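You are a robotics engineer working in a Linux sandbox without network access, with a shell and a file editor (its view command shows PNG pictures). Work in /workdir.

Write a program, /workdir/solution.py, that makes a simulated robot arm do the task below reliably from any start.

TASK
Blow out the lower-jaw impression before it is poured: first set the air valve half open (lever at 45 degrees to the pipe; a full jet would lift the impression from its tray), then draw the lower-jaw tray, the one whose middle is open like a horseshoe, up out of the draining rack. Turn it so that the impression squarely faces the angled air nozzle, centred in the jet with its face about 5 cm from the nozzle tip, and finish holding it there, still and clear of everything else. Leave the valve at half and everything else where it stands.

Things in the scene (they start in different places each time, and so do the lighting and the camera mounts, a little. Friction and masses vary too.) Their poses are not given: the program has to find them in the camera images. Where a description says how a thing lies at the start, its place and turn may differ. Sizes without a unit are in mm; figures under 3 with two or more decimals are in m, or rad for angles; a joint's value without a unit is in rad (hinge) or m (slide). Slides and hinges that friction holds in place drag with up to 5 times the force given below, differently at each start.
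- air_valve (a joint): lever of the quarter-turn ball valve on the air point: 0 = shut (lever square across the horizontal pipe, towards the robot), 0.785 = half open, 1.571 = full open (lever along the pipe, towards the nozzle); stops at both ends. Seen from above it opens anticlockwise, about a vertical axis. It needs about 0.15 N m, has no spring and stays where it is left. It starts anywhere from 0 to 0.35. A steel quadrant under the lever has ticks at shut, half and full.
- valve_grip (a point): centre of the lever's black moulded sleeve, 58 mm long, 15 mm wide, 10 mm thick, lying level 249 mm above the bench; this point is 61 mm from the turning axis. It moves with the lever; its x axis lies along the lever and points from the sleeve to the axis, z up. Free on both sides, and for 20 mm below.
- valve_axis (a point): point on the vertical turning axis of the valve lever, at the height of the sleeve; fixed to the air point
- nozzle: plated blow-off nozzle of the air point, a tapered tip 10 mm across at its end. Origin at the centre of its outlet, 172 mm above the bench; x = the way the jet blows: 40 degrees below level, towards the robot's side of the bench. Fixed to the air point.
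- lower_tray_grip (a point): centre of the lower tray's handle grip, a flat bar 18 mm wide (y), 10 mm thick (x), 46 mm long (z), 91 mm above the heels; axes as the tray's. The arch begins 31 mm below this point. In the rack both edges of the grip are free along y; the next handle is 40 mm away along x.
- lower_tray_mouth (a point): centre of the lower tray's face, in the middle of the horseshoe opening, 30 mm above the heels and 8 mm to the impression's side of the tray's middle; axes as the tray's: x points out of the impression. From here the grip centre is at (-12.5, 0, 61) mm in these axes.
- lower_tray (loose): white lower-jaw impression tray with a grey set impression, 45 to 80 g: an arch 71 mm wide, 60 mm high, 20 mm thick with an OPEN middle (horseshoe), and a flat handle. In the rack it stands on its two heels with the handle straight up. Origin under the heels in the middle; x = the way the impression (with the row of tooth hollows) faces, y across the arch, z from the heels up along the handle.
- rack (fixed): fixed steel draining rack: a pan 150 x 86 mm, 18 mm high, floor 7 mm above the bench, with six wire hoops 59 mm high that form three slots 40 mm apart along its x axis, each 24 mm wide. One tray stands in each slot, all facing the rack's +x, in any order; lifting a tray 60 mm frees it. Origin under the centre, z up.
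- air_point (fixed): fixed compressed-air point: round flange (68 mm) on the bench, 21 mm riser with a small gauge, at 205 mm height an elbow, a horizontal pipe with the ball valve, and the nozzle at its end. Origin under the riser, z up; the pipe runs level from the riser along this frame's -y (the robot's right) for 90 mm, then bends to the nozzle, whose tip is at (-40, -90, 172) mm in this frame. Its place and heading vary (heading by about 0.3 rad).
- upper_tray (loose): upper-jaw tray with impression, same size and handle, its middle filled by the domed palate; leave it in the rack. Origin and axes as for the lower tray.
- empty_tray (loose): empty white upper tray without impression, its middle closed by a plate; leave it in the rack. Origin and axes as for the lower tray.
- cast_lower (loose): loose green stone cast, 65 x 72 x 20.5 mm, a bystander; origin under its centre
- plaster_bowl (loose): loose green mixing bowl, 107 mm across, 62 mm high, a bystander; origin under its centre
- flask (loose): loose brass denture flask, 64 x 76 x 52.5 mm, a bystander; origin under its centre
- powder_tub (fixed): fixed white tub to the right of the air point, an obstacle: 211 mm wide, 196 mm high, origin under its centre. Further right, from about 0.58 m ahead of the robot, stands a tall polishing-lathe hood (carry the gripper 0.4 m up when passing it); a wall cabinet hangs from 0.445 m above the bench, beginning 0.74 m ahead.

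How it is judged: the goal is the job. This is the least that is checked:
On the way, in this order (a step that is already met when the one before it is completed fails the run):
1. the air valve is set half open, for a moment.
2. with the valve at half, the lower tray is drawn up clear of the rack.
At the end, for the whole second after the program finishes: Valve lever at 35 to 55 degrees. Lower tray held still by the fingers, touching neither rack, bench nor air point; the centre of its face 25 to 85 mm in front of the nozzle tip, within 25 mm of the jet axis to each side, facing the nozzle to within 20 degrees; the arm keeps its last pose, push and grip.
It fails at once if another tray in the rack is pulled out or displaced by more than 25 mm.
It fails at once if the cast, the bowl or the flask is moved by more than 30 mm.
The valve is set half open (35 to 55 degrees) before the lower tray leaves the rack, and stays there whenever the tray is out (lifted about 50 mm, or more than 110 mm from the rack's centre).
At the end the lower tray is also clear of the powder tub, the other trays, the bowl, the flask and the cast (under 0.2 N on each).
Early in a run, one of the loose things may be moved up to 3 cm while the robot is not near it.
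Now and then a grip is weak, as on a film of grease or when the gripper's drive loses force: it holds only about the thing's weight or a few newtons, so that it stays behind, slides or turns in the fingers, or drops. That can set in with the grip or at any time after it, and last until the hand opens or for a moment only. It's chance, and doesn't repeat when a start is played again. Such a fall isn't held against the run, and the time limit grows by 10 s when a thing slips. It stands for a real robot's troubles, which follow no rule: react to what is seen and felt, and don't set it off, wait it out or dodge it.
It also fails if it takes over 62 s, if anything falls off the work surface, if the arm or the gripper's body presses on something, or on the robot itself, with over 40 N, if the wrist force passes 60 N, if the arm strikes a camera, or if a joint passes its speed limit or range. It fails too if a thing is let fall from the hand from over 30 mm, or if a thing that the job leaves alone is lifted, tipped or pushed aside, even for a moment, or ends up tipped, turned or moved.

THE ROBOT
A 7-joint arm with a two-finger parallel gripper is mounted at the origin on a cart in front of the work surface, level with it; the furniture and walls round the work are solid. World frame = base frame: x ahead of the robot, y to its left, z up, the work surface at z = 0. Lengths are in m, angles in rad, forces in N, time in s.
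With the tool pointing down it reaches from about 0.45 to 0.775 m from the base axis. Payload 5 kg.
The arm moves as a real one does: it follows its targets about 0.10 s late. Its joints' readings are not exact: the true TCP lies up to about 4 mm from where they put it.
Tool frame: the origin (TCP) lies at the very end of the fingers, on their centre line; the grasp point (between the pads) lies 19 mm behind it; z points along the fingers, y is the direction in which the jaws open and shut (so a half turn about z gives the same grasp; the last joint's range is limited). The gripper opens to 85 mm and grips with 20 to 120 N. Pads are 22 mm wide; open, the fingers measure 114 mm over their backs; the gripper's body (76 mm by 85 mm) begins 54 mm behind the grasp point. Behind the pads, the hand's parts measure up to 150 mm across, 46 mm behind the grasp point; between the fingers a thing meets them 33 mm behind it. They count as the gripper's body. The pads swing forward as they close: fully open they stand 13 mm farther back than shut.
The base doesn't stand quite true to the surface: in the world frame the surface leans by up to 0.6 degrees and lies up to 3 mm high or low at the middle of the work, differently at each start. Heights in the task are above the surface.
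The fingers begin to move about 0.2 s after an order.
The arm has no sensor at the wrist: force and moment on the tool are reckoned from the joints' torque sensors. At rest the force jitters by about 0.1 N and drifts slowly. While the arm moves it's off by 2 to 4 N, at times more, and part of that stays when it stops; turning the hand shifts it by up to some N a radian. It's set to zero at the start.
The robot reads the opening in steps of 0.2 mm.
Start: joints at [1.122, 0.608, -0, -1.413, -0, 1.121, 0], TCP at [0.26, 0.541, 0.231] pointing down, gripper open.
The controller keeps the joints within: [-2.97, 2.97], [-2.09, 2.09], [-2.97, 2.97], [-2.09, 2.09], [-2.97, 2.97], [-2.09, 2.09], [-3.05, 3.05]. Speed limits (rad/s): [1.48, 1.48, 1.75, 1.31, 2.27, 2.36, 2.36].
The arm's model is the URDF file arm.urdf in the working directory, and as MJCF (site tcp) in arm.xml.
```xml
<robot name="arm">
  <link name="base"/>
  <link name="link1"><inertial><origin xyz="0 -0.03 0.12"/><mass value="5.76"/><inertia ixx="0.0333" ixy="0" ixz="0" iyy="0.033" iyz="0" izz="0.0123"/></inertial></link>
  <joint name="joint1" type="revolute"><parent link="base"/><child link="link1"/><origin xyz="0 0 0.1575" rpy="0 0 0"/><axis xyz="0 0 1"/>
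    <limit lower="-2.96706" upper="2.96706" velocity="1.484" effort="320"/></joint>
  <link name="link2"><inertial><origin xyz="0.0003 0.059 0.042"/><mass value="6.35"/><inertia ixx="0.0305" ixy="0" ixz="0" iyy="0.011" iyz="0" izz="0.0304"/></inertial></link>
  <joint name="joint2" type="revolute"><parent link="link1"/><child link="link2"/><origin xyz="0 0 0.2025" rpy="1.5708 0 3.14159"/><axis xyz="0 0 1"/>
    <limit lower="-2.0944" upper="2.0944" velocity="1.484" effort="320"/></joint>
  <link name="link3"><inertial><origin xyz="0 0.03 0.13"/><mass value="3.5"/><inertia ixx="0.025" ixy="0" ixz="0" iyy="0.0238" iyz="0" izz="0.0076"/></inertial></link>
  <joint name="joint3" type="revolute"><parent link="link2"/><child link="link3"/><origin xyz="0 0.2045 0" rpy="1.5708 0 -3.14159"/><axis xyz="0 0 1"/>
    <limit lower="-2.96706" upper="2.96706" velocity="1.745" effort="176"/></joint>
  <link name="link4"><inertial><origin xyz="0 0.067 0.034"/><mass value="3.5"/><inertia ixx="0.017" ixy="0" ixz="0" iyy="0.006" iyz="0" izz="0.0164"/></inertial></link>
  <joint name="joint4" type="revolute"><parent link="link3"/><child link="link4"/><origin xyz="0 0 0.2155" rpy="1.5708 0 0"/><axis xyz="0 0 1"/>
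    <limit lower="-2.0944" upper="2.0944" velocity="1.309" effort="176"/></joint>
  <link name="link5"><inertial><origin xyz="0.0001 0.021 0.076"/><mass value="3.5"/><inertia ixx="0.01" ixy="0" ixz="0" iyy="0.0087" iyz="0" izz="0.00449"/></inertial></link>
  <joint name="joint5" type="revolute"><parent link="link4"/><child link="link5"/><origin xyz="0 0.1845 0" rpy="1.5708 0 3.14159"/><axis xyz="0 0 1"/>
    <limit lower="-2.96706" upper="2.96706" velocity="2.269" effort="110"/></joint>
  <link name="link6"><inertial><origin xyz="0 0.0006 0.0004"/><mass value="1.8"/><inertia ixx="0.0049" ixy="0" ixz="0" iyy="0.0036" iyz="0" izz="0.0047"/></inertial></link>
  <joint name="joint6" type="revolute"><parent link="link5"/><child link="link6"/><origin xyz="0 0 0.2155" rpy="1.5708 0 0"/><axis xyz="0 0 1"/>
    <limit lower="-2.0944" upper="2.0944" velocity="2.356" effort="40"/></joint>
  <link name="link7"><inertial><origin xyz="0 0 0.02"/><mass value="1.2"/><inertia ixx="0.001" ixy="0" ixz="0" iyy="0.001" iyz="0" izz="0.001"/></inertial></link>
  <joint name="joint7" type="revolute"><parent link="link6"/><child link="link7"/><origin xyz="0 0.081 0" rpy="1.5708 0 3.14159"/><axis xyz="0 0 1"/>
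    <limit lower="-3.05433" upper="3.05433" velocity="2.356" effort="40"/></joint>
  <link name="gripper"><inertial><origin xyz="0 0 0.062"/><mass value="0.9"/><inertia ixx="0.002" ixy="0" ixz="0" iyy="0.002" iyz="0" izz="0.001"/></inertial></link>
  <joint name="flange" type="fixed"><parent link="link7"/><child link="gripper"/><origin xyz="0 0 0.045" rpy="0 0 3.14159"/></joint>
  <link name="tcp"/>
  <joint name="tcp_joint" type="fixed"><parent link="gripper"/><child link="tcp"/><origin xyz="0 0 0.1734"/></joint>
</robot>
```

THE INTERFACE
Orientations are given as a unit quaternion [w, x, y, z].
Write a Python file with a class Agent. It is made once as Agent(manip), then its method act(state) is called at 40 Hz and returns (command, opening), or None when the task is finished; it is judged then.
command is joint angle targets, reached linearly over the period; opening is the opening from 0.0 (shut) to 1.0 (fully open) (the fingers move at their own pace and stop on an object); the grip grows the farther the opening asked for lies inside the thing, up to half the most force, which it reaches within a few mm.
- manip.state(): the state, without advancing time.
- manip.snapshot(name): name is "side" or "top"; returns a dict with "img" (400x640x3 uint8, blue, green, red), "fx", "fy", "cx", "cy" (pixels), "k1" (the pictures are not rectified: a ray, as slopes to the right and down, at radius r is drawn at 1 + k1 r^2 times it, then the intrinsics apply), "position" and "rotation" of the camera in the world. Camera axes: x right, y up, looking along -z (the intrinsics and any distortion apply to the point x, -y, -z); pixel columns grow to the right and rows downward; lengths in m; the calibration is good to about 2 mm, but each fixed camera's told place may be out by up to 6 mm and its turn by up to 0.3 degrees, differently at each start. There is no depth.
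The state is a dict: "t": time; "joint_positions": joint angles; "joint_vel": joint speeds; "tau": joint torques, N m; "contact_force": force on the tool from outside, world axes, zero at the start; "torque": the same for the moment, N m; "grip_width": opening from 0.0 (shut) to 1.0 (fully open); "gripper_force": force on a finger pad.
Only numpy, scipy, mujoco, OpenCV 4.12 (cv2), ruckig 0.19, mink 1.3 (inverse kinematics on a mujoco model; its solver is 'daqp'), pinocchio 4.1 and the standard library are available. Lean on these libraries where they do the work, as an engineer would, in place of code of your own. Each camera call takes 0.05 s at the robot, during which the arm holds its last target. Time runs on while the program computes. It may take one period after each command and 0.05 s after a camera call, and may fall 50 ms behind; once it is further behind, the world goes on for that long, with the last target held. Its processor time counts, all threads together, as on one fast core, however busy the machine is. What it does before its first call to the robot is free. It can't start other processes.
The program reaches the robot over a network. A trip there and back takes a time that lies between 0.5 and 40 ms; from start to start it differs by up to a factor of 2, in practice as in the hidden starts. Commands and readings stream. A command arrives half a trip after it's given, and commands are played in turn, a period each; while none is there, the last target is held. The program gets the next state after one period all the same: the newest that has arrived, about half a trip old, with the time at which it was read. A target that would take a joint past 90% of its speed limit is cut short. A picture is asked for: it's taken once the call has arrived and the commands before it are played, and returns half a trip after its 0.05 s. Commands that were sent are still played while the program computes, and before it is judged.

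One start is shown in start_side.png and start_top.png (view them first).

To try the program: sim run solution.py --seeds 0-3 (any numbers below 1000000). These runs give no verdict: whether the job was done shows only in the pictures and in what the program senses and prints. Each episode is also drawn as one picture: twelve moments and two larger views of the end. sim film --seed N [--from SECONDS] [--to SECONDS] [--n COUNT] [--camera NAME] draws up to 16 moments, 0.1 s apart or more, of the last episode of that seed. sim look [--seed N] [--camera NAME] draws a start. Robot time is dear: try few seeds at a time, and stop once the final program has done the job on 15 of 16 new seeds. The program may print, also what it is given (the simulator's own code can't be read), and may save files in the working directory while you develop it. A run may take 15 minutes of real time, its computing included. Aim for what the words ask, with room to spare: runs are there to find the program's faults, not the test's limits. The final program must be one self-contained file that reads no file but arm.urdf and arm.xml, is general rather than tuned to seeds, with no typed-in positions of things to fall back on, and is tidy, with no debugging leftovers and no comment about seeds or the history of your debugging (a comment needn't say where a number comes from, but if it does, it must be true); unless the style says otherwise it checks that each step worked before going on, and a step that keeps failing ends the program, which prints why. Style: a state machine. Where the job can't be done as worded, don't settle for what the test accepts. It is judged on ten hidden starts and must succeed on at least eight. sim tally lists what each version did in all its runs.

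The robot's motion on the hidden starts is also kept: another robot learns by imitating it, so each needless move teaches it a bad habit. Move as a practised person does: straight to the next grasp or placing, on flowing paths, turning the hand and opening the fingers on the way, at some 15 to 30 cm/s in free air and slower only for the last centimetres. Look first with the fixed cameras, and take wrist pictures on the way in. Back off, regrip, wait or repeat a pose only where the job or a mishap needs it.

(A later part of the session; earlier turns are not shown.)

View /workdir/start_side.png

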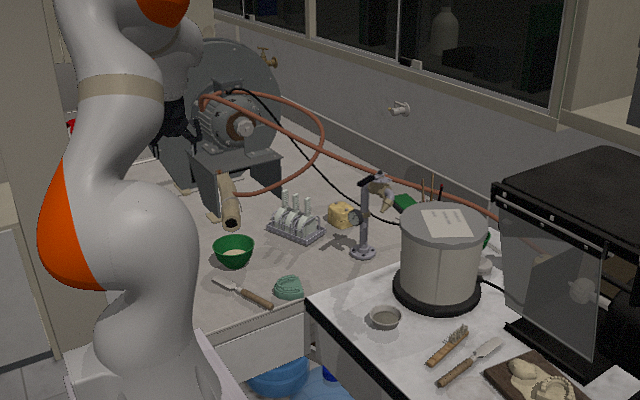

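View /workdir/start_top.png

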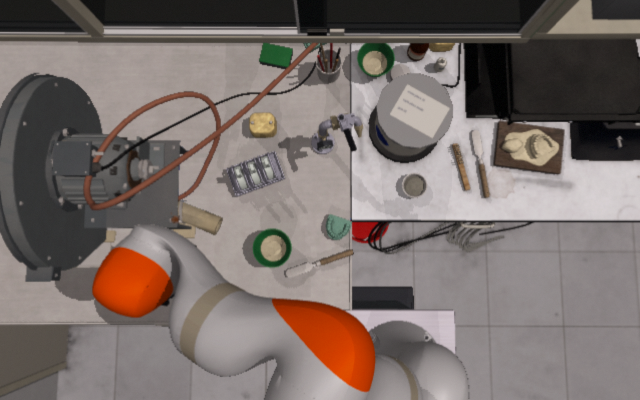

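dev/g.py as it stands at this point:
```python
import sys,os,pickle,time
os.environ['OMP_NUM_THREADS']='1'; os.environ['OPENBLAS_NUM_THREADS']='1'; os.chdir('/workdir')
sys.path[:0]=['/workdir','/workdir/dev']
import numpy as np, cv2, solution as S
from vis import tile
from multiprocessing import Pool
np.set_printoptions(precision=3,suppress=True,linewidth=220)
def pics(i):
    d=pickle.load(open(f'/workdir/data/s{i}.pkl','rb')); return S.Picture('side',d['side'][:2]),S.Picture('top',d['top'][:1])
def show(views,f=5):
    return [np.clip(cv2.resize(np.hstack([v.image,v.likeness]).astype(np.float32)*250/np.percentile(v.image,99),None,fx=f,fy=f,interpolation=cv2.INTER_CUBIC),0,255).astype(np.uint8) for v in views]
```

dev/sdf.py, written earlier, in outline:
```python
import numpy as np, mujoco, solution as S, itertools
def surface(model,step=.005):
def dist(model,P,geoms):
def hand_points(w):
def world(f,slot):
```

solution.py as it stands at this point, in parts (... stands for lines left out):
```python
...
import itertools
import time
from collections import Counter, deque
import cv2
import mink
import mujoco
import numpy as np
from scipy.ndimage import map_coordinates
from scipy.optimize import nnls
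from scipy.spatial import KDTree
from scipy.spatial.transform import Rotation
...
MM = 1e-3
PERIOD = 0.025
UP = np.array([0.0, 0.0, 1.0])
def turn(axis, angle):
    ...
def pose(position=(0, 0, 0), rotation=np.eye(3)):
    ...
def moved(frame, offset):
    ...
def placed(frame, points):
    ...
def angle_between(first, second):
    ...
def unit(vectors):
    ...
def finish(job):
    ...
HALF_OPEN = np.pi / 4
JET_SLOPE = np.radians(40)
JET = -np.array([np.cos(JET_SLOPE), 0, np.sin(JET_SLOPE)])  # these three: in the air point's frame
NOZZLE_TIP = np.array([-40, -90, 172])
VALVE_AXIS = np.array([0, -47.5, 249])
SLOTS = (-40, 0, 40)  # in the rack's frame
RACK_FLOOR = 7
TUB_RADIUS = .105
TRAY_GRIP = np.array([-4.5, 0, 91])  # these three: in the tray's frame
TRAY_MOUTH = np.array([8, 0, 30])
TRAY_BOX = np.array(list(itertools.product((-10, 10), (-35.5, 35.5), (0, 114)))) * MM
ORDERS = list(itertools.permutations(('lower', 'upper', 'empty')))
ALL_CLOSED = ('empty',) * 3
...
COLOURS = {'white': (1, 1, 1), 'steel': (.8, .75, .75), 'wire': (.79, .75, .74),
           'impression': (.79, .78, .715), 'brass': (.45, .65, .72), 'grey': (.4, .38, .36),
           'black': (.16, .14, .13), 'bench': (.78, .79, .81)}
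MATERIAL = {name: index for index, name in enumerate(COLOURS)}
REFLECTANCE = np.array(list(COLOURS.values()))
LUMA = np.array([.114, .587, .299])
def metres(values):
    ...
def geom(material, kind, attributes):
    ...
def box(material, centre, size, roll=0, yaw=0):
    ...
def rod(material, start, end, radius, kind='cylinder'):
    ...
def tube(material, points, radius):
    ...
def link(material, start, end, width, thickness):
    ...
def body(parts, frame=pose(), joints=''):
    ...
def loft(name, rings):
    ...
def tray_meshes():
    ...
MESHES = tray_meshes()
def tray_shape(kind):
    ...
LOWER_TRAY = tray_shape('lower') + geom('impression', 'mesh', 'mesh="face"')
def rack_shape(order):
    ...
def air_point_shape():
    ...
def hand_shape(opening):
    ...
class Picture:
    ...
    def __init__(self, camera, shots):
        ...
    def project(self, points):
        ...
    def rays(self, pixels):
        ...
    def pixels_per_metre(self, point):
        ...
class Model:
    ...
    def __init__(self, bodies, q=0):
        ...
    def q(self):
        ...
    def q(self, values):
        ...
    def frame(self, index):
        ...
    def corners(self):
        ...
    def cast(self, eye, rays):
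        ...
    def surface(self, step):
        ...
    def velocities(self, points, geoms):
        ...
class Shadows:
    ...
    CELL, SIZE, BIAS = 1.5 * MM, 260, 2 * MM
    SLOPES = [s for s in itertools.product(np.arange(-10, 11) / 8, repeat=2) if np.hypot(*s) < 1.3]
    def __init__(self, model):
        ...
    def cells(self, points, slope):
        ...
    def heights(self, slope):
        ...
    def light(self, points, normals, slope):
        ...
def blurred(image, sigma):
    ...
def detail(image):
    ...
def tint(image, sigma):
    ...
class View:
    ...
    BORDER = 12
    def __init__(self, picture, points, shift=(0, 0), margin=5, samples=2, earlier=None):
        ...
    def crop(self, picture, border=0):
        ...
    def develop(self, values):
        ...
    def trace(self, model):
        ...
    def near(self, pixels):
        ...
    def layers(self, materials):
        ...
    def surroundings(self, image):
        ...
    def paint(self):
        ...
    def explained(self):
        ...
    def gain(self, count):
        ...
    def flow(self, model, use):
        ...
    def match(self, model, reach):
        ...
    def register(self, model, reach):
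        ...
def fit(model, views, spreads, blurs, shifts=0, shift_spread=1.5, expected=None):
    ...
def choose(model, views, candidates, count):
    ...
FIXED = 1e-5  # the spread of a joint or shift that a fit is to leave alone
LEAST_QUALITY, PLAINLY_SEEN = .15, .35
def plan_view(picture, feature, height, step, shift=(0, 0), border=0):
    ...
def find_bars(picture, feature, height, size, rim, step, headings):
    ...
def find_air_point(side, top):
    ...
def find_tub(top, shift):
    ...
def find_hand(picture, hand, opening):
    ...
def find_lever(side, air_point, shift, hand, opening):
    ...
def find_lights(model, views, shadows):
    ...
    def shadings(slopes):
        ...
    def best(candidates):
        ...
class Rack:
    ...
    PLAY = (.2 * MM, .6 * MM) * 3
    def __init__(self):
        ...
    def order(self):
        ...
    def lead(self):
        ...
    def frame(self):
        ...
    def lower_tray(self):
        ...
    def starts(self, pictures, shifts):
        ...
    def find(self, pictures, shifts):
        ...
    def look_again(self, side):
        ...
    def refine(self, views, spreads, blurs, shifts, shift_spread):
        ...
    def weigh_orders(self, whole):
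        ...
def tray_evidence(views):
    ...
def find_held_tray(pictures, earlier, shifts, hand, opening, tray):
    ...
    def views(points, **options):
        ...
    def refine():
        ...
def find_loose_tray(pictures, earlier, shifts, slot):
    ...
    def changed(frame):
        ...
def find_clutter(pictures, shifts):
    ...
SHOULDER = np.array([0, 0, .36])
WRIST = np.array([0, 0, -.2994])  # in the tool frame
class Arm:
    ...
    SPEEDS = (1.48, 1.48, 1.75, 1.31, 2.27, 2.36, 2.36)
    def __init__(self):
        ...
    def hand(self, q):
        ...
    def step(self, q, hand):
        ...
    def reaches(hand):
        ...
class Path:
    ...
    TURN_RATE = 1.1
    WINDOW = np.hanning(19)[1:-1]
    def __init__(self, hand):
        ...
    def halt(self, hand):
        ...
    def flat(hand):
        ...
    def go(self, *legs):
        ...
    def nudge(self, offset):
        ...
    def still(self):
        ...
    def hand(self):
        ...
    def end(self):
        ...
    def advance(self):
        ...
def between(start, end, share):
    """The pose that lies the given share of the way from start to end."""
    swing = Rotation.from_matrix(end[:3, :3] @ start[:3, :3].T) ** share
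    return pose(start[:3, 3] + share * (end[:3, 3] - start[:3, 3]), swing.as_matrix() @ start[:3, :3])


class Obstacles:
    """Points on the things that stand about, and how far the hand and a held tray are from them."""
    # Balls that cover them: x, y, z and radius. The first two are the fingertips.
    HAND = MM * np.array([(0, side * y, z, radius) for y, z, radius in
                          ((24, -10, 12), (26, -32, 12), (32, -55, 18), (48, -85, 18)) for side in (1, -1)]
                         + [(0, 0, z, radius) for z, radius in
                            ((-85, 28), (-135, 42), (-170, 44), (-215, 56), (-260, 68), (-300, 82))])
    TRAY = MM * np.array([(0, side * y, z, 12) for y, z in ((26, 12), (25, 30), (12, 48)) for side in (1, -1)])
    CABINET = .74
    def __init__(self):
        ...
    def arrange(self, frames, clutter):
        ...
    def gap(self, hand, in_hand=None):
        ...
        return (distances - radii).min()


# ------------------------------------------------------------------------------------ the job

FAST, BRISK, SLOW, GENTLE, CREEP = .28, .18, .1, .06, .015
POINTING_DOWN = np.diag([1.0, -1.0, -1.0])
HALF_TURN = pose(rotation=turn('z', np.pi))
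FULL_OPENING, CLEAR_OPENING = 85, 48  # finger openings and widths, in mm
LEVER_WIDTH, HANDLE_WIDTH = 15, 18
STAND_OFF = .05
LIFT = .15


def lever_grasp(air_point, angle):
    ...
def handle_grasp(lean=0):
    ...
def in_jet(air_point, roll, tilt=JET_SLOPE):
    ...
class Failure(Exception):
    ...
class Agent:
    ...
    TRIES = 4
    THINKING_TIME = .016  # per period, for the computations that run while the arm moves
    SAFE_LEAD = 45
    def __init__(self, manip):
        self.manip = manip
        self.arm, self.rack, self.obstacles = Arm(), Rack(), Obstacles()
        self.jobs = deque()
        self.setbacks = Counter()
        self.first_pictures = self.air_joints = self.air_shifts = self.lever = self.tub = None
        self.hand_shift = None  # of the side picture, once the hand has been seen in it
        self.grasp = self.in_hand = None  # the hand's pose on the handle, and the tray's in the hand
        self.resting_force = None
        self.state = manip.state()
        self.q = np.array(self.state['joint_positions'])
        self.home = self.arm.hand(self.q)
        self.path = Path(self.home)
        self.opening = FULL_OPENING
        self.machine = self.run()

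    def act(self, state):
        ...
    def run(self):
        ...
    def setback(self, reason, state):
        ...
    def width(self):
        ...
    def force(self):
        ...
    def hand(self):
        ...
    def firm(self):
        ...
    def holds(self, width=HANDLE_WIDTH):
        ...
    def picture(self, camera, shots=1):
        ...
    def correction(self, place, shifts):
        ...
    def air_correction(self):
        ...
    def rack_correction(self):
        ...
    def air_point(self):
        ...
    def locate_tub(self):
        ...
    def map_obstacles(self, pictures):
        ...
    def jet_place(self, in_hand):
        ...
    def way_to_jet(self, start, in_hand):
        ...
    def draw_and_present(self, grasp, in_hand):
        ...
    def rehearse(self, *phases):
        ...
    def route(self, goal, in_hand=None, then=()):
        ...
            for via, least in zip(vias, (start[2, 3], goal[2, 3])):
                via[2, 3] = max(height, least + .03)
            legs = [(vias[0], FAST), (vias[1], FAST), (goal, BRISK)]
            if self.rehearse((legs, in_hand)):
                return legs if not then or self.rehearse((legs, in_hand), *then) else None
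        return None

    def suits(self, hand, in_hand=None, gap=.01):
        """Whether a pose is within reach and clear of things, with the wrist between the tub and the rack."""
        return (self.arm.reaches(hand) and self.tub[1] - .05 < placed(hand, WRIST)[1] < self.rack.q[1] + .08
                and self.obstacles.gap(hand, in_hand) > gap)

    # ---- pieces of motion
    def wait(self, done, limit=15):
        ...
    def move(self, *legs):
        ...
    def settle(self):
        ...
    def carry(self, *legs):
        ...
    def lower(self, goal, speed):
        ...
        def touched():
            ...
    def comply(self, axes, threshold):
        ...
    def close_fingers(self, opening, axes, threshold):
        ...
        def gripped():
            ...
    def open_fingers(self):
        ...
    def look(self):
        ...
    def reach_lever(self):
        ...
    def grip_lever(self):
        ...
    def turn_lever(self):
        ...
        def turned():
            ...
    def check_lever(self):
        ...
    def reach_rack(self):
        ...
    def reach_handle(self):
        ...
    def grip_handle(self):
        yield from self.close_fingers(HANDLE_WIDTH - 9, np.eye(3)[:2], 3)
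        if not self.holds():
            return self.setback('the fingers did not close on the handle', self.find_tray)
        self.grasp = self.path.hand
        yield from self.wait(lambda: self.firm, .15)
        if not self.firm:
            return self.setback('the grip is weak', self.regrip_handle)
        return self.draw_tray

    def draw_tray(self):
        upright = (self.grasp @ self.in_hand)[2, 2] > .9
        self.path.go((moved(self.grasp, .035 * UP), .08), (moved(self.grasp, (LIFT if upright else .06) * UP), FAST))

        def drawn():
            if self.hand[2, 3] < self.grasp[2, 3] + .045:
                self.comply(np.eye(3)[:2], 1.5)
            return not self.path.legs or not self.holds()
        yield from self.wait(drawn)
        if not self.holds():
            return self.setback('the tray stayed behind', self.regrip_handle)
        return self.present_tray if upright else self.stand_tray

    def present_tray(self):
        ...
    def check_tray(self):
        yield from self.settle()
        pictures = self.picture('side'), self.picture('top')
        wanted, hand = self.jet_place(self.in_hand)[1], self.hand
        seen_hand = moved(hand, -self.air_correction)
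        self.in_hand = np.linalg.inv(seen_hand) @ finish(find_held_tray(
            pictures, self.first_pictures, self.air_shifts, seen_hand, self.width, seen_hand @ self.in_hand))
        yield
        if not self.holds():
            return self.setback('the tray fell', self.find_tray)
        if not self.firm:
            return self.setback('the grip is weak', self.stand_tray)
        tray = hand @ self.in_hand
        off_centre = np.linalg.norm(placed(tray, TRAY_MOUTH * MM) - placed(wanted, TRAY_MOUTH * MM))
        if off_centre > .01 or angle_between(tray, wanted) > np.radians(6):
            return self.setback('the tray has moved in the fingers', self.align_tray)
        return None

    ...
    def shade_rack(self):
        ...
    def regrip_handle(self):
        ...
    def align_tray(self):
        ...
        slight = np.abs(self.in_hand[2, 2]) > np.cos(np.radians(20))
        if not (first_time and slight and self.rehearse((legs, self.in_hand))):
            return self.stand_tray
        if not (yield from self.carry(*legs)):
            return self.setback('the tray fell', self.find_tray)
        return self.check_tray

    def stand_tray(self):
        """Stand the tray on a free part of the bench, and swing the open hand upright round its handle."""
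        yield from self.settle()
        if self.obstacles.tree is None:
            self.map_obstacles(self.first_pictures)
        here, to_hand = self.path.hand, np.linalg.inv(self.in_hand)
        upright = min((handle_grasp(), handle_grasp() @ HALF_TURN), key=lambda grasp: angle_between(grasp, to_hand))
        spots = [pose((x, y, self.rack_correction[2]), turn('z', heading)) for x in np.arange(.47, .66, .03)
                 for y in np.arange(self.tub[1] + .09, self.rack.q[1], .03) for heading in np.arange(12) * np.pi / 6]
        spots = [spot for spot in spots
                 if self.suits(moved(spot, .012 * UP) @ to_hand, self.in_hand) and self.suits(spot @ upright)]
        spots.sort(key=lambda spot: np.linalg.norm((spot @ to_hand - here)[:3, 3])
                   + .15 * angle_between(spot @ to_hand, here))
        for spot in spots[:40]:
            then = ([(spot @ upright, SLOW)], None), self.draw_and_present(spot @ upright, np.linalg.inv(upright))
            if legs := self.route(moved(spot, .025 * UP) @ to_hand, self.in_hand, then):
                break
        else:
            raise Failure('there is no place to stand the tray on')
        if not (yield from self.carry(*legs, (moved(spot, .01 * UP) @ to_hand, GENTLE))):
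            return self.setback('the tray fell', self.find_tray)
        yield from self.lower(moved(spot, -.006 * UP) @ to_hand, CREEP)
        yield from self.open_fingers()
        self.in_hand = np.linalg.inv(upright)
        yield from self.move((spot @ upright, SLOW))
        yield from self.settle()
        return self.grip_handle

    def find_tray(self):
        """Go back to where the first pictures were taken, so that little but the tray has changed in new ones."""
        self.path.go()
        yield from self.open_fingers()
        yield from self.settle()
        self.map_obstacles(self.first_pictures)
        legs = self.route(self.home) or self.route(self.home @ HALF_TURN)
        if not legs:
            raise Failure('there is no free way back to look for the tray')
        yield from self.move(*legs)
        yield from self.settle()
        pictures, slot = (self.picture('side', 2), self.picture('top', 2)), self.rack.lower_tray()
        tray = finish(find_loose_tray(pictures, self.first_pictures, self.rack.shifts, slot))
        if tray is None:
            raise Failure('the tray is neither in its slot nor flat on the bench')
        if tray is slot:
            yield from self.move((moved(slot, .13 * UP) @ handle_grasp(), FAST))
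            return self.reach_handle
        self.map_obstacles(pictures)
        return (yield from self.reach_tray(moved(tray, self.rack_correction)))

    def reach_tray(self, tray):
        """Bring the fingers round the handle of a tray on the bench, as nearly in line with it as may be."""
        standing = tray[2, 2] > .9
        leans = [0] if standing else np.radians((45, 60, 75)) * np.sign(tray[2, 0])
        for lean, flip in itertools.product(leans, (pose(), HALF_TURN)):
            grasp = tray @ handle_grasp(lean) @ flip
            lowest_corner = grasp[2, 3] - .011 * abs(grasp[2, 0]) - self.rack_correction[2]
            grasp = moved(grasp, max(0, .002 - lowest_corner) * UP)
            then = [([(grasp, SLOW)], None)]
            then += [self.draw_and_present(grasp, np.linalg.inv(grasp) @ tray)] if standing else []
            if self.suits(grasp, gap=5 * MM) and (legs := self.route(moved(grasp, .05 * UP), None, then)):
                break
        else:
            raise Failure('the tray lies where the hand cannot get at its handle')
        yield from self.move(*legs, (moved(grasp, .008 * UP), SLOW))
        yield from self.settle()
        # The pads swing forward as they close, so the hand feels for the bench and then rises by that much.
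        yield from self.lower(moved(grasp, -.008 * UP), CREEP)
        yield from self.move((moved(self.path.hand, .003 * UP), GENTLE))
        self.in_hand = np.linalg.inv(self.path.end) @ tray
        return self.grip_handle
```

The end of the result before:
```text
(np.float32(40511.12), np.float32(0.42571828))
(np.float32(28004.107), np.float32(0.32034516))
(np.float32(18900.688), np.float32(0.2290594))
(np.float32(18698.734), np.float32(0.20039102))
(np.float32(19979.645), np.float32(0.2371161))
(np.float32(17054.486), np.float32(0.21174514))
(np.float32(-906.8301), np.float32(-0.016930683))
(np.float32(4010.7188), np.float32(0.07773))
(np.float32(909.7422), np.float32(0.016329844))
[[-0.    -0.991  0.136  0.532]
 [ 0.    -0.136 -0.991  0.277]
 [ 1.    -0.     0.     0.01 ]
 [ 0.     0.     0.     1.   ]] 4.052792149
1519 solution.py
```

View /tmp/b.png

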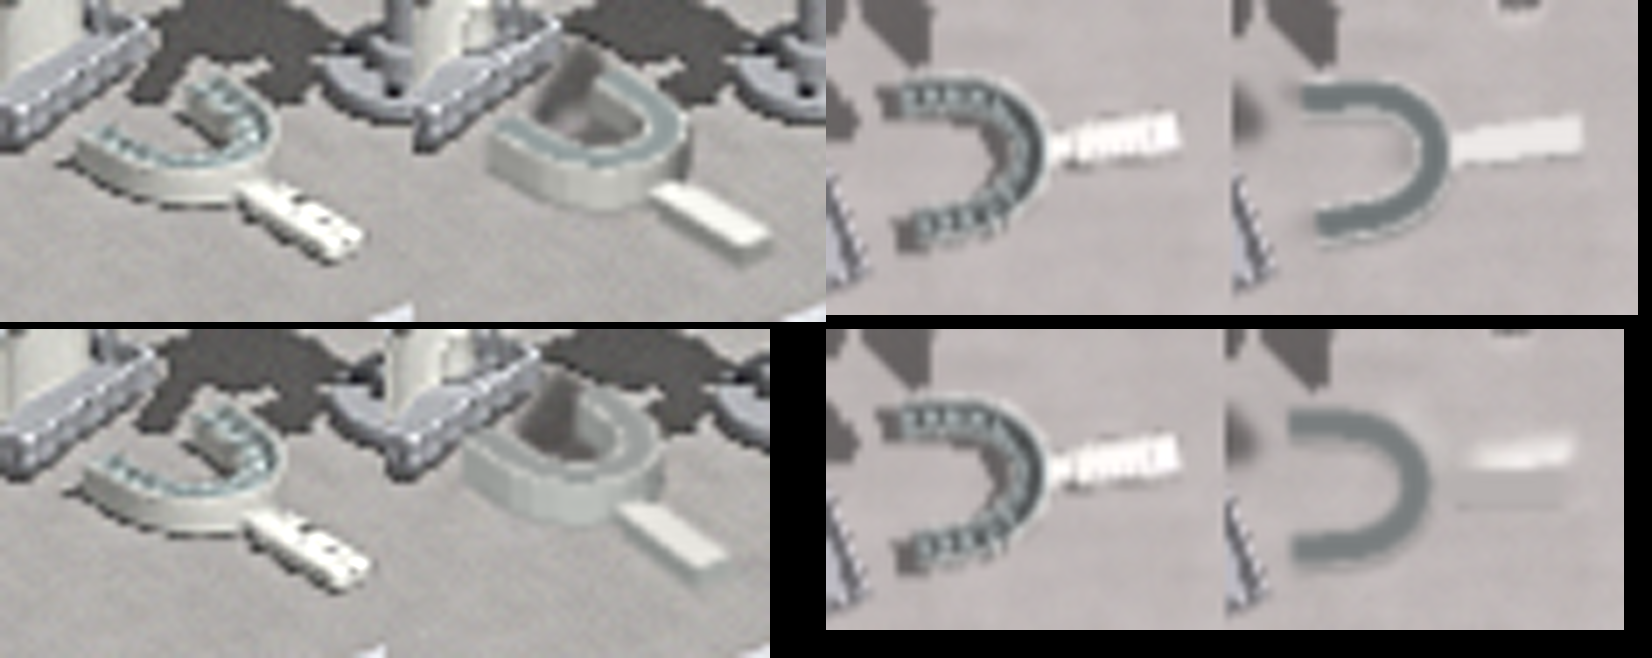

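```bash
cd /workdir && export OMP_NUM_THREADS=1 && cat > dev/fake.py <<'E'
# Kinematic stand-in for the robot: checks paths for clearance and joint speed, with made-up mishaps.
from g import *
import sdf,collections
F=pickle.load(open('dev/fit2.pkl','rb')); Q0=np.array([1.122,.608,0,-1.413,0,1.121,0]); arm=S.Arm(); OB=S.Obstacles(); S.Obstacles.__init__=lambda s:s.__dict__.update(OB.__dict__)
def gen(v):
    return v
    yield
class Manip:
    def __init__(s,i): s.d=pickle.load(open(f'data/s{i}.pkl','rb')); s.q=Q0.copy(); s.w=85.; s.t=0; s.v=Q0*0; s.ops=[1.]*8; s.tray=None; s.held=None; s.f=0; s.empty=False
    def state(s): return dict(t=s.t,joint_positions=s.q.copy(),joint_vel=s.v,contact_force=np.array([0,0,s.f]),grip_width=s.w/85,gripper_force=60.)
    def snapshot(s,n): return s.d[n][0]
    def step(s,q,op):
        s.v=(q-s.q)*.2/.025; s.q=s.q+s.v*.025; s.t+=.025; s.ops.append(op); tgt=s.ops.pop(0)*85; h=arm.hand(s.q)
        loc=S.placed(np.linalg.inv(s.tray),S.placed(h,(0,0,-.008)))*1e3-S.TRAY_GRIP; near=abs(loc[0])<12 and abs(loc[1])<10 and abs(loc[2])<25
        s.w+=np.clip(max(tgt,14.4 if tgt>12 else 17.2 if near or s.held is not None else 0)-s.w,-3.7,3.7)
        if s.held is not None: s.tray=h@s.held
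        if s.w>18: s.held=None
        elif near and tgt<12 and s.held is None: s.held=np.linalg.inv(h)@s.tray
        low=min(S.placed(h,[(-.011,0,0),(.011,0,0)])[:,2].min(),S.placed(s.tray,S.TRAY_BOX)[:,2].min() if s.held is not None else 1); s.f=max(0,-low*8500)
class Rack(S.Rack):
    def __init__(s): s.shifts=None
    def find(s,p,sh): s.q=s.f['q']; s.shifts=s.f['shifts']; s.quality=1; s.brightest=s.f['lights'][0]; s.evidence=np.array([o.index('lower')==s.slot for o in S.ORDERS])*s.sure; yield
    def look_again(s,p): yield
S.Rack=Rack
def go(a):
    i,slot,mode=a; f=F[i]; man=Manip(i); Rack.f=f; Rack.slot=slot; Rack.sure=10. if mode=='shade' else 100.; cur=['']; rng=np.random.default_rng(i+slot); said=[]; S.print=lambda m:said.append(m)
    S.find_air_point=lambda *a:gen((1,f['air'],f['ash'])); S.find_hand=lambda *a:gen((1,f['ash'][0])); S.find_lever=lambda *a:gen(.785)
    S.find_held_tray=lambda p,e,s,h,o,t:gen(h@man.held); S.find_loose_tray=lambda *a:gen(man.tray.copy()); S.Agent.correction=lambda *a:np.zeros(3)
    man.tray=S.pose((*f['q'][:2],0),S.turn('z',f['q'][2]))@S.pose((S.SLOTS[slot]*1e-3,0,.007)); m=sdf.world(dict(air=f['air'],rack=f['q']),slot)
    class A(S.Agent):
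        def run(s):
            st=s.look
            try:
                while st: cur[0]=st.__name__; st=yield from st()
                said.append('ok')
            except S.Failure as e: said.append(str(e))
    ag=A(man); out={}; q=Q0; k=0; when=rng.integers(20,95); done=False
    while True:
        t=time.process_time(); c=ag.act(man.state()); t=time.process_time()-t
        if not c: break
        sp=np.abs(c[0]-q)/.025/S.Arm.SPEEDS; q=c[0]; man.step(*c); k+=1; o=out.setdefault(cur[0],dict(t=0,sp=0,gap=np.ones(4),err=0,lim=9,cpu=0,f=0))
        o['t']+=.025; o['cpu']+=t*(t>.05); o['f']=max(o['f'],man.f); o['sp']=max(o['sp'],sp.max()); o['err']=max(o['err'],np.linalg.norm(arm.hand(q)[:3,3]-ag.path.hand[:3,3])); o['lim']=min(o['lim'],([2.97,2.09]*3+[3.05]-abs(q)).min())
        if cur[0]=='present_tray' and not done and o['t']>when*.025:
            done=True
            if mode in('turn','slide'): p=S.pose((0,0,-.013)); man.held=p@S.pose(rotation=S.turn('y',-rng.uniform(*((.35,.95) if mode=='turn' else (0,.3)))))@S.pose((0,0,rng.uniform(0,.02)))@np.linalg.inv(p)@man.held
            if mode=='drop':
                ag.map_obstacles(ag.first_pictures); c0=man.tray[:3,3]
                for _ in range(999):
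                    T=S.pose((*(c0[:2]+rng.normal(0,.04,2)),.01),S.turn('z',rng.uniform(0,6.3))@S.turn('y',rng.choice((-1,1))*np.pi/2)); P=S.placed(T,sdf.TRAY)
                    if ag.obstacles.tree.query(P)[0].min()>.003 and sdf.dist(m,P,np.nonzero(m.m.geom_bodyid==3)[0])>0: break
                man.tray,man.held=T,None
        if k%4==0:
            m.q=*f['air'][:3],f['air'][3] if 'lever' in cur[0] and cur[0]!='check_lever' else .785
            o['gap']=np.minimum(o['gap'],sdf.gaps(m,arm.hand(man.q),man.w,man.held))
    e=np.linalg.inv(S.in_jet(m.frame(1),0))@man.tray
    return out,said,man.t,S.placed(e,S.TRAY_MOUTH*1e-3)*1e3-S.TRAY_MOUTH,np.degrees(np.arccos(e[0,0].clip(-1,1)))
if __name__=='__main__':
    mode,n=sys.argv[1],int(sys.argv[2]); A=np.array([f['air'] for f in F]); Rk=np.array([f['q'][:3] for f in F]); key=np.c_[A,A[:,0]+A[:,1],A[:,0]-A[:,1],np.linalg.norm(A[:,:2]-Rk[:,:2],axis=1),A[:,0]-Rk[:,0],A[:,0]-.1*A[:,2],Rk[:,2]-A[:,2]]
    ids=sorted(set(map(int,np.argsort(key,0)[[0,-1]].ravel()))|set(range(n))); jobs=[(i,(i%3),mode) for i in ids]; RR=Pool(4).map(go,jobs,1); R=[r[0] for r in RR]
    print(len(jobs),'gaps: air point, lever, rack, fixed')
    for n in dict.fromkeys(n for r in R for n in r):
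        J=[j[0] for j,r in zip(jobs,R) if n in r]; g=lambda k:np.array([r[n][k] for r in R if n in r]); G=g('gap')*1e3
        print(f"{n:14s} n {len(J)} t {g('t').mean():.2f} {g('t').max():.1f} cpu {g('cpu').mean():.1f} {g('cpu').max():.1f} F {g('f').max():.0f} speed {g('sp').max():.2f} err {g('err').max()*1e3:.1f} lim {g('lim').min():.2f}",G.min(0).round(),[J[k] for k in G.argmin(0)])
    C=collections.defaultdict(list)
    for j,r in zip(jobs,RR): C[' | '.join(x.split(': ')[-1] for x in r[1])].append(j[0])
    for k,v in C.items(): print(len(v),k,v[:12])
    ok=[r for r in RR if r[1][-1]=='ok']; print('time',max(r[2] for r in ok),'error',np.abs([r[3] for r in ok]).max(0),max(r[4] for r in ok))
E
for m in none slide turn; do python dev/fake.py $m 16; done
```

```text
27 gaps: air point, lever, rack, fixed
look           n 27 t 0.03 0.0 cpu 0.0 0.0 F 0 speed 0.00 err 0.0 lim 0.68 [1000. 1000. 1000. 1000.] [0, 0, 0, 0]
reach_lever    n 27 t 2.22 2.5 cpu 0.0 0.2 F 0 speed 0.45 err 0.0 lim 0.20 [ 47.  14. 141.  77.] [100, 60, 25, 13]
grip_lever     n 27 t 0.69 0.7 cpu 0.0 0.0 F 0 speed 0.15 err 0.0 lim 0.24 [ 21.  -4. 121.  62.] [139, 60, 25, 13]
turn_lever     n 27 t 0.92 1.0 cpu 0.0 0.0 F 0 speed 0.63 err 0.0 lim 0.25 [ 20.  -4. 123.  41.] [8, 60, 25, 13]
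check_lever    n 27 t 0.43 0.4 cpu 0.0 0.0 F 0 speed 0.02 err 0.0 lim 0.31 [ 21.  -1. 143.  39.] [161, 161, 25, 13]
reach_rack     n 27 t 1.21 1.4 cpu 0.0 0.0 F 0 speed 0.52 err 0.1 lim 0.31 [ 26.  16. 142.  39.] [14, 13, 25, 13]
reach_handle   n 27 t 0.93 1.0 cpu 0.0 0.0 F 0 speed 0.52 err 0.0 lim 0.60 [ 44.  44.  26. 102.] [15, 3, 65, 13]
grip_handle    n 27 t 0.73 0.7 cpu 0.0 0.0 F 0 speed 0.12 err 0.0 lim 0.60 [ 30.  57. -26.   7.] [3, 3, 3, 5]
draw_tray      n 27 t 0.85 0.9 cpu 0.0 0.0 F 0 speed 0.25 err 0.0 lim 0.60 [ 36.  57. -26.   7.] [3, 3, 1, 8]
present_tray   n 27 t 2.60 3.0 cpu 0.0 0.0 F 0 speed 0.85 err 0.1 lim 0.08 [25. 53. 20. 13.] [139, 3, 139, 49]
check_tray     n 27 t 0.59 0.8 cpu 0.0 0.0 F 0 speed 0.04 err 0.0 lim 0.09 [45. 83. 31. 11.] [49, 13, 34, 49]
27 ok [0, 1, 2, 3, 4, 5, 6, 7, 8, 9, 10, 11]
time 11.7250000000001 error [0.98  5.155 2.062] 0.011027775539947576
27 gaps: air point, lever, rack, fixed
look           n 27 t 0.03 0.0 cpu 0.0 0.0 F 0 speed 0.00 err 0.0 lim 0.68 [1000. 1000. 1000. 1000.] [0, 0, 0, 0]
reach_lever    n 27 t 2.22 2.5 cpu 0.1 0.2 F 0 speed 0.45 err 0.0 lim 0.20 [ 47.  14. 141.  77.] [100, 60, 25, 13]
grip_lever     n 27 t 0.69 0.7 cpu 0.0 0.0 F 0 speed 0.15 err 0.0 lim 0.24 [ 21.  -4. 121.  62.] [139, 60, 25, 13]
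turn_lever     n 27 t 0.92 1.0 cpu 0.0 0.0 F 0 speed 0.63 err 0.0 lim 0.25 [ 20.  -4. 123.  41.] [8, 60, 25, 13]
check_lever    n 27 t 0.43 0.4 cpu 0.0 0.0 F 0 speed 0.02 err 0.0 lim 0.31 [ 21.  -1. 143.  39.] [161, 161, 25, 13]
reach_rack     n 27 t 1.21 1.4 cpu 0.0 0.0 F 0 speed 0.52 err 0.1 lim 0.31 [ 26.  16. 142.  39.] [14, 13, 25, 13]
reach_handle   n 27 t 0.93 1.0 cpu 0.0 0.0 F 0 speed 0.52 err 0.0 lim 0.60 [ 44.  44.  26. 102.] [15, 3, 65, 13]
grip_handle    n 27 t 0.73 0.7 cpu 0.0 0.0 F 0 speed 0.12 err 0.0 lim 0.60 [ 30.  57. -26.   7.] [3, 3, 3, 5]
draw_tray      n 27 t 0.85 0.9 cpu 0.0 0.0 F 0 speed 0.25 err 0.0 lim 0.60 [ 36.  57. -26.   7.] [3, 3, 1, 8]
present_tray   n 27 t 2.60 3.0 cpu 0.0 0.0 F 0 speed 0.85 err 0.1 lim 0.08 [23. 55. 14.  5.] [100, 15, 34, 13]
check_tray     n 27 t 0.88 1.1 cpu 0.0 0.0 F 0 speed 0.04 err 0.0 lim 0.08 [48. 85. 31.  3.] [161, 60, 34, 13]
align_tray     n 23 t 0.59 0.7 cpu 0.2 0.3 F 0 speed 0.47 err 0.1 lim 0.08 [48. 87. 31.  3.] [161, 126, 34, 13]
4 ok [0, 25, 60, 104]
23 the tray has moved in the fingers. | ok [1, 2, 3, 4, 5, 6, 7, 8, 9, 10, 11, 12]
time 12.850000000000115 error [4.564 3.695 2.477] 4.640091150493254
27 gaps: air point, lever, rack, fixed
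look           n 27 t 0.03 0.0 cpu 0.0 0.0 F 0 speed 0.00 err 0.0 lim 0.68 [1000. 1000. 1000. 1000.] [0, 0, 0, 0]
reach_lever    n 27 t 2.22 2.5 cpu 0.0 0.1 F 0 speed 0.45 err 0.0 lim 0.20 [ 47.  14. 141.  77.] [100, 60, 25, 13]
grip_lever     n 27 t 0.69 0.7 cpu 0.0 0.0 F 0 speed 0.15 err 0.0 lim 0.24 [ 21.  -4. 121.  62.] [139, 60, 25, 13]
turn_lever     n 27 t 0.92 1.0 cpu 0.0 0.0 F 0 speed 0.63 err 0.0 lim 0.25 [ 20.  -4. 123.  41.] [8, 60, 25, 13]
check_lever    n 27 t 0.43 0.4 cpu 0.0 0.0 F 0 speed 0.02 err 0.0 lim 0.31 [ 21.  -1. 143.  39.] [161, 161, 25, 13]
reach_rack     n 27 t 1.21 1.4 cpu 0.0 0.0 F 0 speed 0.52 err 0.1 lim 0.31 [ 26.  16. 142.  39.] [14, 13, 25, 13]
reach_handle   n 27 t 0.93 1.0 cpu 0.0 0.0 F 0 speed 0.52 err 0.0 lim 0.60 [ 44.  44.  26. 102.] [15, 3, 65, 13]
grip_handle    n 27 t 1.20 1.2 cpu 0.0 0.0 F 0 speed 0.12 err 0.0 lim 0.22 [  6.   2. -26.  -0.] [7, 25, 3, 60]
draw_tray      n 27 t 1.70 1.7 cpu 0.0 0.0 F 0 speed 0.32 err 0.1 lim 0.22 [  7.   2. -26.  -0.] [139, 25, 1, 34]
present_tray   n 27 t 4.20 4.5 cpu 0.0 0.0 F 0 speed 0.85 err 0.2 lim 0.08 [15. 32. 20. 13.] [139, 3, 139, 49]
check_tray     n 27 t 1.11 1.3 cpu 0.0 0.0 F 0 speed 0.04 err 0.0 lim 0.09 [47. 85. 31. 10.] [49, 3, 34, 49]
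stand_tray     n 27 t 4.75 5.0 cpu 1.2 1.5 F 7 speed 0.85 err 1.9 lim 0.08 [ 6.  2.  5. -1.] [7, 25, 25, 5]
27 the tray has moved in the fingers. | ok [0, 1, 2, 3, 4, 5, 6, 7, 8, 9, 10, 11]
time 20.149999999999924 error [0.019 3.668 0.049] 0.01755869150396938
```

```bash
cd /workdir && export OMP_NUM_THREADS=1 && python - <<'E'
s=open('solution.py').read()
def sub(a,b):
    global s
    assert s.count(a)==1,a; s=s.replace(a,b)
sub("((-85, 28), (-135, 42), (-170, 44), (-215, 56), (-260, 68), (-300, 82))","((-85, 28), (-135, 41), (-165, 44), (-195, 54), (-230, 60), (-265, 72), (-300, 82))")
sub("in_hand=None, gap=.01):","in_hand=None, gap=.02):")
sub("moved(spot, .012 * UP) @ to_hand","moved(spot, .022 * UP) @ to_hand")
open('solution.py','w').write(s)
E
python dev/fake.py turn 24 | tail -8;  python dev/fake.py drop 60 | tail -22; python dev/fake.py shade 24 | tail -12
```

```text
reach_handle   n 35 t 0.93 1.0 cpu 0.0 0.0 F 0 speed 0.52 err 0.0 lim 0.60 [ 44.  44.  26. 102.] [15, 3, 65, 13]
grip_handle    n 35 t 1.20 1.2 cpu 0.0 0.0 F 0 speed 0.12 err 0.0 lim 0.27 [ 19.  20. -26.  -0.] [161, 25, 3, 60]
draw_tray      n 35 t 1.70 1.7 cpu 0.0 0.0 F 0 speed 0.31 err 0.1 lim 0.27 [ 21.  20. -26.  -0.] [12, 25, 1, 8]
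present_tray   n 35 t 4.17 4.5 cpu 0.0 0.0 F 0 speed 0.85 err 0.2 lim 0.08 [21. 34. 20. 13.] [139, 12, 139, 49]
check_tray     n 35 t 1.12 1.4 cpu 0.0 0.0 F 0 speed 0.04 err 0.0 lim 0.09 [47. 85. 31. 10.] [49, 25, 34, 49]
stand_tray     n 35 t 4.77 5.1 cpu 1.2 1.6 F 7 speed 0.85 err 1.9 lim 0.09 [14. 20. 24. -1.] [139, 25, 11, 23]
35 the tray has moved in the fingers. | ok [0, 1, 2, 3, 4, 5, 6, 7, 8, 9, 10, 11]
time 20.149999999999924 error [0.014 3.668 0.038] 0.014131900428501746
68 gaps: air point, lever, rack, fixed
look           n 68 t 0.02 0.0 cpu 0.0 0.0 F 0 speed 0.00 err 0.0 lim 0.68 [1000. 1000. 1000. 1000.] [0, 0, 0, 0]
reach_lever    n 68 t 2.22 2.5 cpu 0.0 0.2 F 0 speed 0.45 err 0.0 lim 0.20 [ 47.  12. 141.  77.] [42, 58, 25, 13]
grip_lever     n 68 t 0.69 0.7 cpu 0.0 0.0 F 0 speed 0.15 err 0.0 lim 0.24 [ 21.  -4. 121.  62.] [40, 60, 25, 13]
turn_lever     n 68 t 0.92 1.0 cpu 0.0 0.0 F 0 speed 0.63 err 0.0 lim 0.25 [ 20.  -4. 123.  41.] [39, 60, 25, 13]
check_lever    n 68 t 0.43 0.4 cpu 0.0 0.0 F 0 speed 0.02 err 0.0 lim 0.31 [ 21.  -1. 143.  39.] [16, 161, 25, 13]
reach_rack     n 68 t 1.20 1.4 cpu 0.0 0.0 F 0 speed 0.52 err 0.1 lim 0.31 [ 26.  16. 142.  39.] [14, 29, 25, 13]
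reach_handle   n 68 t 0.93 1.0 cpu 0.0 0.0 F 0 speed 0.53 err 0.1 lim 0.60 [ 44.  44.  26. 102.] [15, 3, 65, 13]
grip_handle    n 68 t 1.12 1.7 cpu 0.0 0.0 F 3 speed 0.12 err 0.0 lim 0.03 [  4.  17. -26.  -0.] [59, 29, 3, 25]
draw_tray      n 68 t 1.43 2.2 cpu 0.0 0.0 F 0 speed 0.33 err 0.1 lim 0.03 [  4.  19. -26.  -0.] [59, 29, 37, 34]
present_tray   n 68 t 2.45 5.2 cpu 0.0 0.0 F 0 speed 0.85 err 0.1 lim 0.03 [14.  8. 20. 19.] [59, 12, 139, 39]
find_tray      n 68 t 5.39 9.3 cpu 0.6 1.5 F 7 speed 0.85 err 7.8 lim 0.03 [10. 10. -5.  1.] [6, 29, 15, 16]
stand_tray     n 30 t 6.43 10.9 cpu 1.1 3.0 F 7 speed 0.85 err 6.6 lim 0.03 [13.  5.  4. -1.] [104, 29, 22, 25]
check_tray     n 27 t 0.53 0.8 cpu 0.0 0.0 F 0 speed 0.05 err 0.0 lim 0.03 [48. 84. 31. 23.] [15, 57, 34, 51]
38 the tray fell. | the tray lies where the hand cannot get at its handle [0, 1, 2, 3, 5, 7, 8, 9, 10, 11, 13, 14]
27 the tray fell. | ok [4, 6, 12, 15, 16, 17, 22, 24, 25, 27, 29, 33]
3 the tray fell. | there is no place to stand the tray on [21, 65, 70]
time 31.049999999999304 error [0.403 0.076 0.094] 0.0390515436290131
reach_lever    n 35 t 2.21 2.5 cpu 0.1 0.1 F 0 speed 0.45 err 0.0 lim 0.20 [ 47.  14. 141.  77.] [100, 60, 25, 13]
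grip_lever     n 35 t 0.69 0.7 cpu 0.0 0.0 F 0 speed 0.15 err 0.0 lim 0.24 [ 21.  -4. 121.  62.] [139, 60, 25, 13]
turn_lever     n 35 t 0.93 1.0 cpu 0.0 0.0 F 0 speed 0.63 err 0.0 lim 0.25 [ 20.  -4. 123.  41.] [8, 60, 25, 13]
check_lever    n 35 t 0.43 0.4 cpu 0.0 0.0 F 0 speed 0.02 err 0.0 lim 0.31 [ 21.  -1. 143.  39.] [16, 161, 25, 13]
shade_rack     n 35 t 2.93 4.2 cpu 0.3 0.7 F 0 speed 0.77 err 0.1 lim 0.25 [ 26.  16. 142.  15.] [14, 139, 25, 17]
reach_handle   n 35 t 0.95 1.0 cpu 0.0 0.0 F 0 speed 0.77 err 0.1 lim 0.60 [ 48.  71.  27. 110.] [3, 3, 10, 9]
grip_handle    n 35 t 0.73 0.7 cpu 0.0 0.0 F 0 speed 0.12 err 0.0 lim 0.60 [ 30.  57. -26.   7.] [3, 3, 10, 100]
draw_tray      n 35 t 0.85 0.9 cpu 0.0 0.0 F 0 speed 0.25 err 0.0 lim 0.60 [ 36.  57. -26.   7.] [3, 3, 25, 5]
present_tray   n 35 t 2.60 3.0 cpu 0.0 0.0 F 0 speed 0.85 err 0.1 lim 0.08 [25. 54. 20. 13.] [139, 3, 139, 49]
check_tray     n 35 t 0.59 0.8 cpu 0.0 0.0 F 0 speed 0.04 err 0.0 lim 0.09 [45. 83. 31. 11.] [49, 7, 25, 49]
35 the trays are hard to tell apart. | Taking the likeliest tray; it leads by 10. | ok [0, 1, 2, 3, 4, 5, 6, 7, 8, 9, 10, 11]
time 14.65000000000014 error [0.978 5.167 2.048] 0.010158161219398854
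```

```bash
cd /workdir && export OMP_NUM_THREADS=1 && python - <<'E'
s=open('solution.py').read()
def rep(a,b,new):
    global s
    i=s.index(a); j=s.index(b,i) if b else len(s); s=s[:i]+new+s[j:]
def sub(a,b):
    global s
    assert s.count(a)==1,a; s=s.replace(a,b)
s=s.replace("self.stand_tray","self.set_tray_down")
rep("    def stand_tray(self):","    def find_tray(self):",'''    def set_tray_down(self):
        """Put the tray on a free part of the bench to grip it afresh.

        It is stood on its heels, unless it is held so far across that it must first be laid down a better way round.
        """
        yield from self.settle()
        here, to_hand = self.path.hand, np.linalg.inv(self.in_hand)
        on_heels = self.in_hand[2, 2] < -.2
        lean = 0 if on_heels else np.copysign(np.pi / 4, -self.in_hand[2, 0])
        resting = pose() if on_heels else pose(.01 * UP, turn('y', -2 * lean)) @ pose(-.05 * UP)
        regrip = min((handle_grasp(lean) @ flip for flip in FLIPS), key=lambda grasp: angle_between(grasp, to_hand))
        spots = [pose((x, y, self.rack_correction[2]), turn('z', heading)) @ resting for x, y, heading in
                 itertools.product(np.arange(.47, .66, .03), np.arange(self.tub[1] + .09, self.rack.q[1], .03),
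                                   np.radians(np.arange(0, 360, 30)))]
        spots = [spot for spot in spots if self.suits(moved(spot, .024 * UP) @ to_hand, self.in_hand)
                 and self.suits(moved(spot, (0 if on_heels else .024) * UP) @ regrip)]
        spots.sort(key=lambda spot: np.linalg.norm((spot @ to_hand - here)[:3, 3])
                   + .15 * angle_between(spot @ to_hand, here))
        for spot in spots[:40]:
            then = [([(moved(spot, .02 * UP) @ regrip, SLOW)], None)]
            then += [self.draw_and_present(spot @ regrip, np.linalg.inv(regrip))] if on_heels else []
            if legs := self.route(moved(spot, .025 * UP) @ to_hand, self.in_hand, then):
                break
        else:
            raise Failure('there is no place to set the tray down')
        if not (yield from self.carry(*legs, (moved(spot, .01 * UP) @ to_hand, GENTLE))):
            return self.setback('the tray fell', self.find_tray)
        yield from self.lower(moved(spot, -.006 * UP) @ to_hand, CREEP)
        yield from self.open_fingers()
        self.loose_tray = spot
        if not on_heels:
            return self.reach_tray
        self.in_hand = np.linalg.inv(regrip)
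        yield from self.move((spot @ regrip, SLOW))
        yield from self.settle()
        return self.grip_handle

''')
sub("        return (yield from self.reach_tray(moved(tray, self.rack_correction)))\n","        self.loose_tray = moved(tray, self.rack_correction)\n        return self.reach_tray\n")
sub("    def reach_tray(self, tray):","    def reach_tray(self):")
sub("        standing = tray[2, 2] > .9\n","        tray = self.loose_tray\n        standing = tray[2, 2] > .9\n")
sub("np.radians((45, 60, 75))","np.radians((45, 60, 72, 90, 105, 120))")
sub("itertools.product(leans, (pose(), HALF_TURN))","itertools.product(leans, FLIPS)")
sub("HALF_TURN = pose(rotation=turn('z', np.pi))","FLIPS = pose(), pose(rotation=turn('z', np.pi))  # a half turn of the hand gives the same grasp")
sub("self.route(self.home @ HALF_TURN)","self.route(self.home @ FLIPS[1])")
sub("        self.resting_force = None\n","        self.resting_force = self.loose_tray = None\n")
sub("""        if not self.firm:
            return self.setback('the grip is weak', self.set_tray_down)""","""        if not self.firm:
            self.map_obstacles(self.first_pictures)
            return self.setback('the grip is weak', self.set_tray_down)""")
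open('solution.py','w').write(s)
E
python dev/fake.py drop 60 | tail -13
```

```text
reach_rack     n 68 t 1.20 1.4 cpu 0.0 0.0 F 0 speed 0.52 err 0.1 lim 0.31 [ 26.  16. 142.  39.] [14, 29, 25, 13]
reach_handle   n 68 t 0.93 1.0 cpu 0.0 0.0 F 0 speed 0.53 err 0.1 lim 0.60 [ 44.  44.  26. 102.] [15, 3, 65, 13]
grip_handle    n 68 t 1.36 2.1 cpu 0.0 0.0 F 3 speed 0.12 err 0.0 lim 0.03 [  4.   6. -26.  -0.] [59, 2, 3, 25]
draw_tray      n 68 t 1.75 2.8 cpu 0.0 0.0 F 0 speed 0.33 err 0.1 lim 0.03 [  4.   6. -26.  -0.] [59, 2, 37, 19]
present_tray   n 68 t 2.83 5.2 cpu 0.0 0.0 F 0 speed 0.85 err 0.1 lim 0.03 [14.  8. 20. 16.] [59, 12, 139, 13]
find_tray      n 68 t 3.42 4.0 cpu 0.3 0.4 F 0 speed 0.85 err 0.1 lim 0.08 [50. 70. 28. 78.] [39, 1, 25, 39]
reach_tray     n 41 t 5.46 8.6 cpu 0.8 2.2 F 7 speed 0.85 err 7.8 lim 0.03 [ 6.  6. -5.  1.] [60, 2, 15, 47]
set_tray_down  n 41 t 7.43 11.6 cpu 1.9 13.8 F 7 speed 0.85 err 7.4 lim 0.03 [ 4.  7.  4. -1.] [60, 29, 22, 25]
check_tray     n 38 t 0.53 0.8 cpu 0.0 0.0 F 0 speed 0.05 err 0.0 lim 0.03 [48. 84. 31. 14.] [5, 5, 34, 13]
38 the tray fell. | ok [0, 2, 4, 5, 6, 12, 13, 15, 16, 17, 19, 22]
27 the tray fell. | the tray lies where the hand cannot get at its handle [1, 3, 7, 8, 9, 10, 11, 14, 18, 20, 23, 26]
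3 the tray fell. | there is no place to set the tray down [21, 60, 70]
time 39.49999999999883 error [0.408 0.076 0.094] 0.0390515436290131
```

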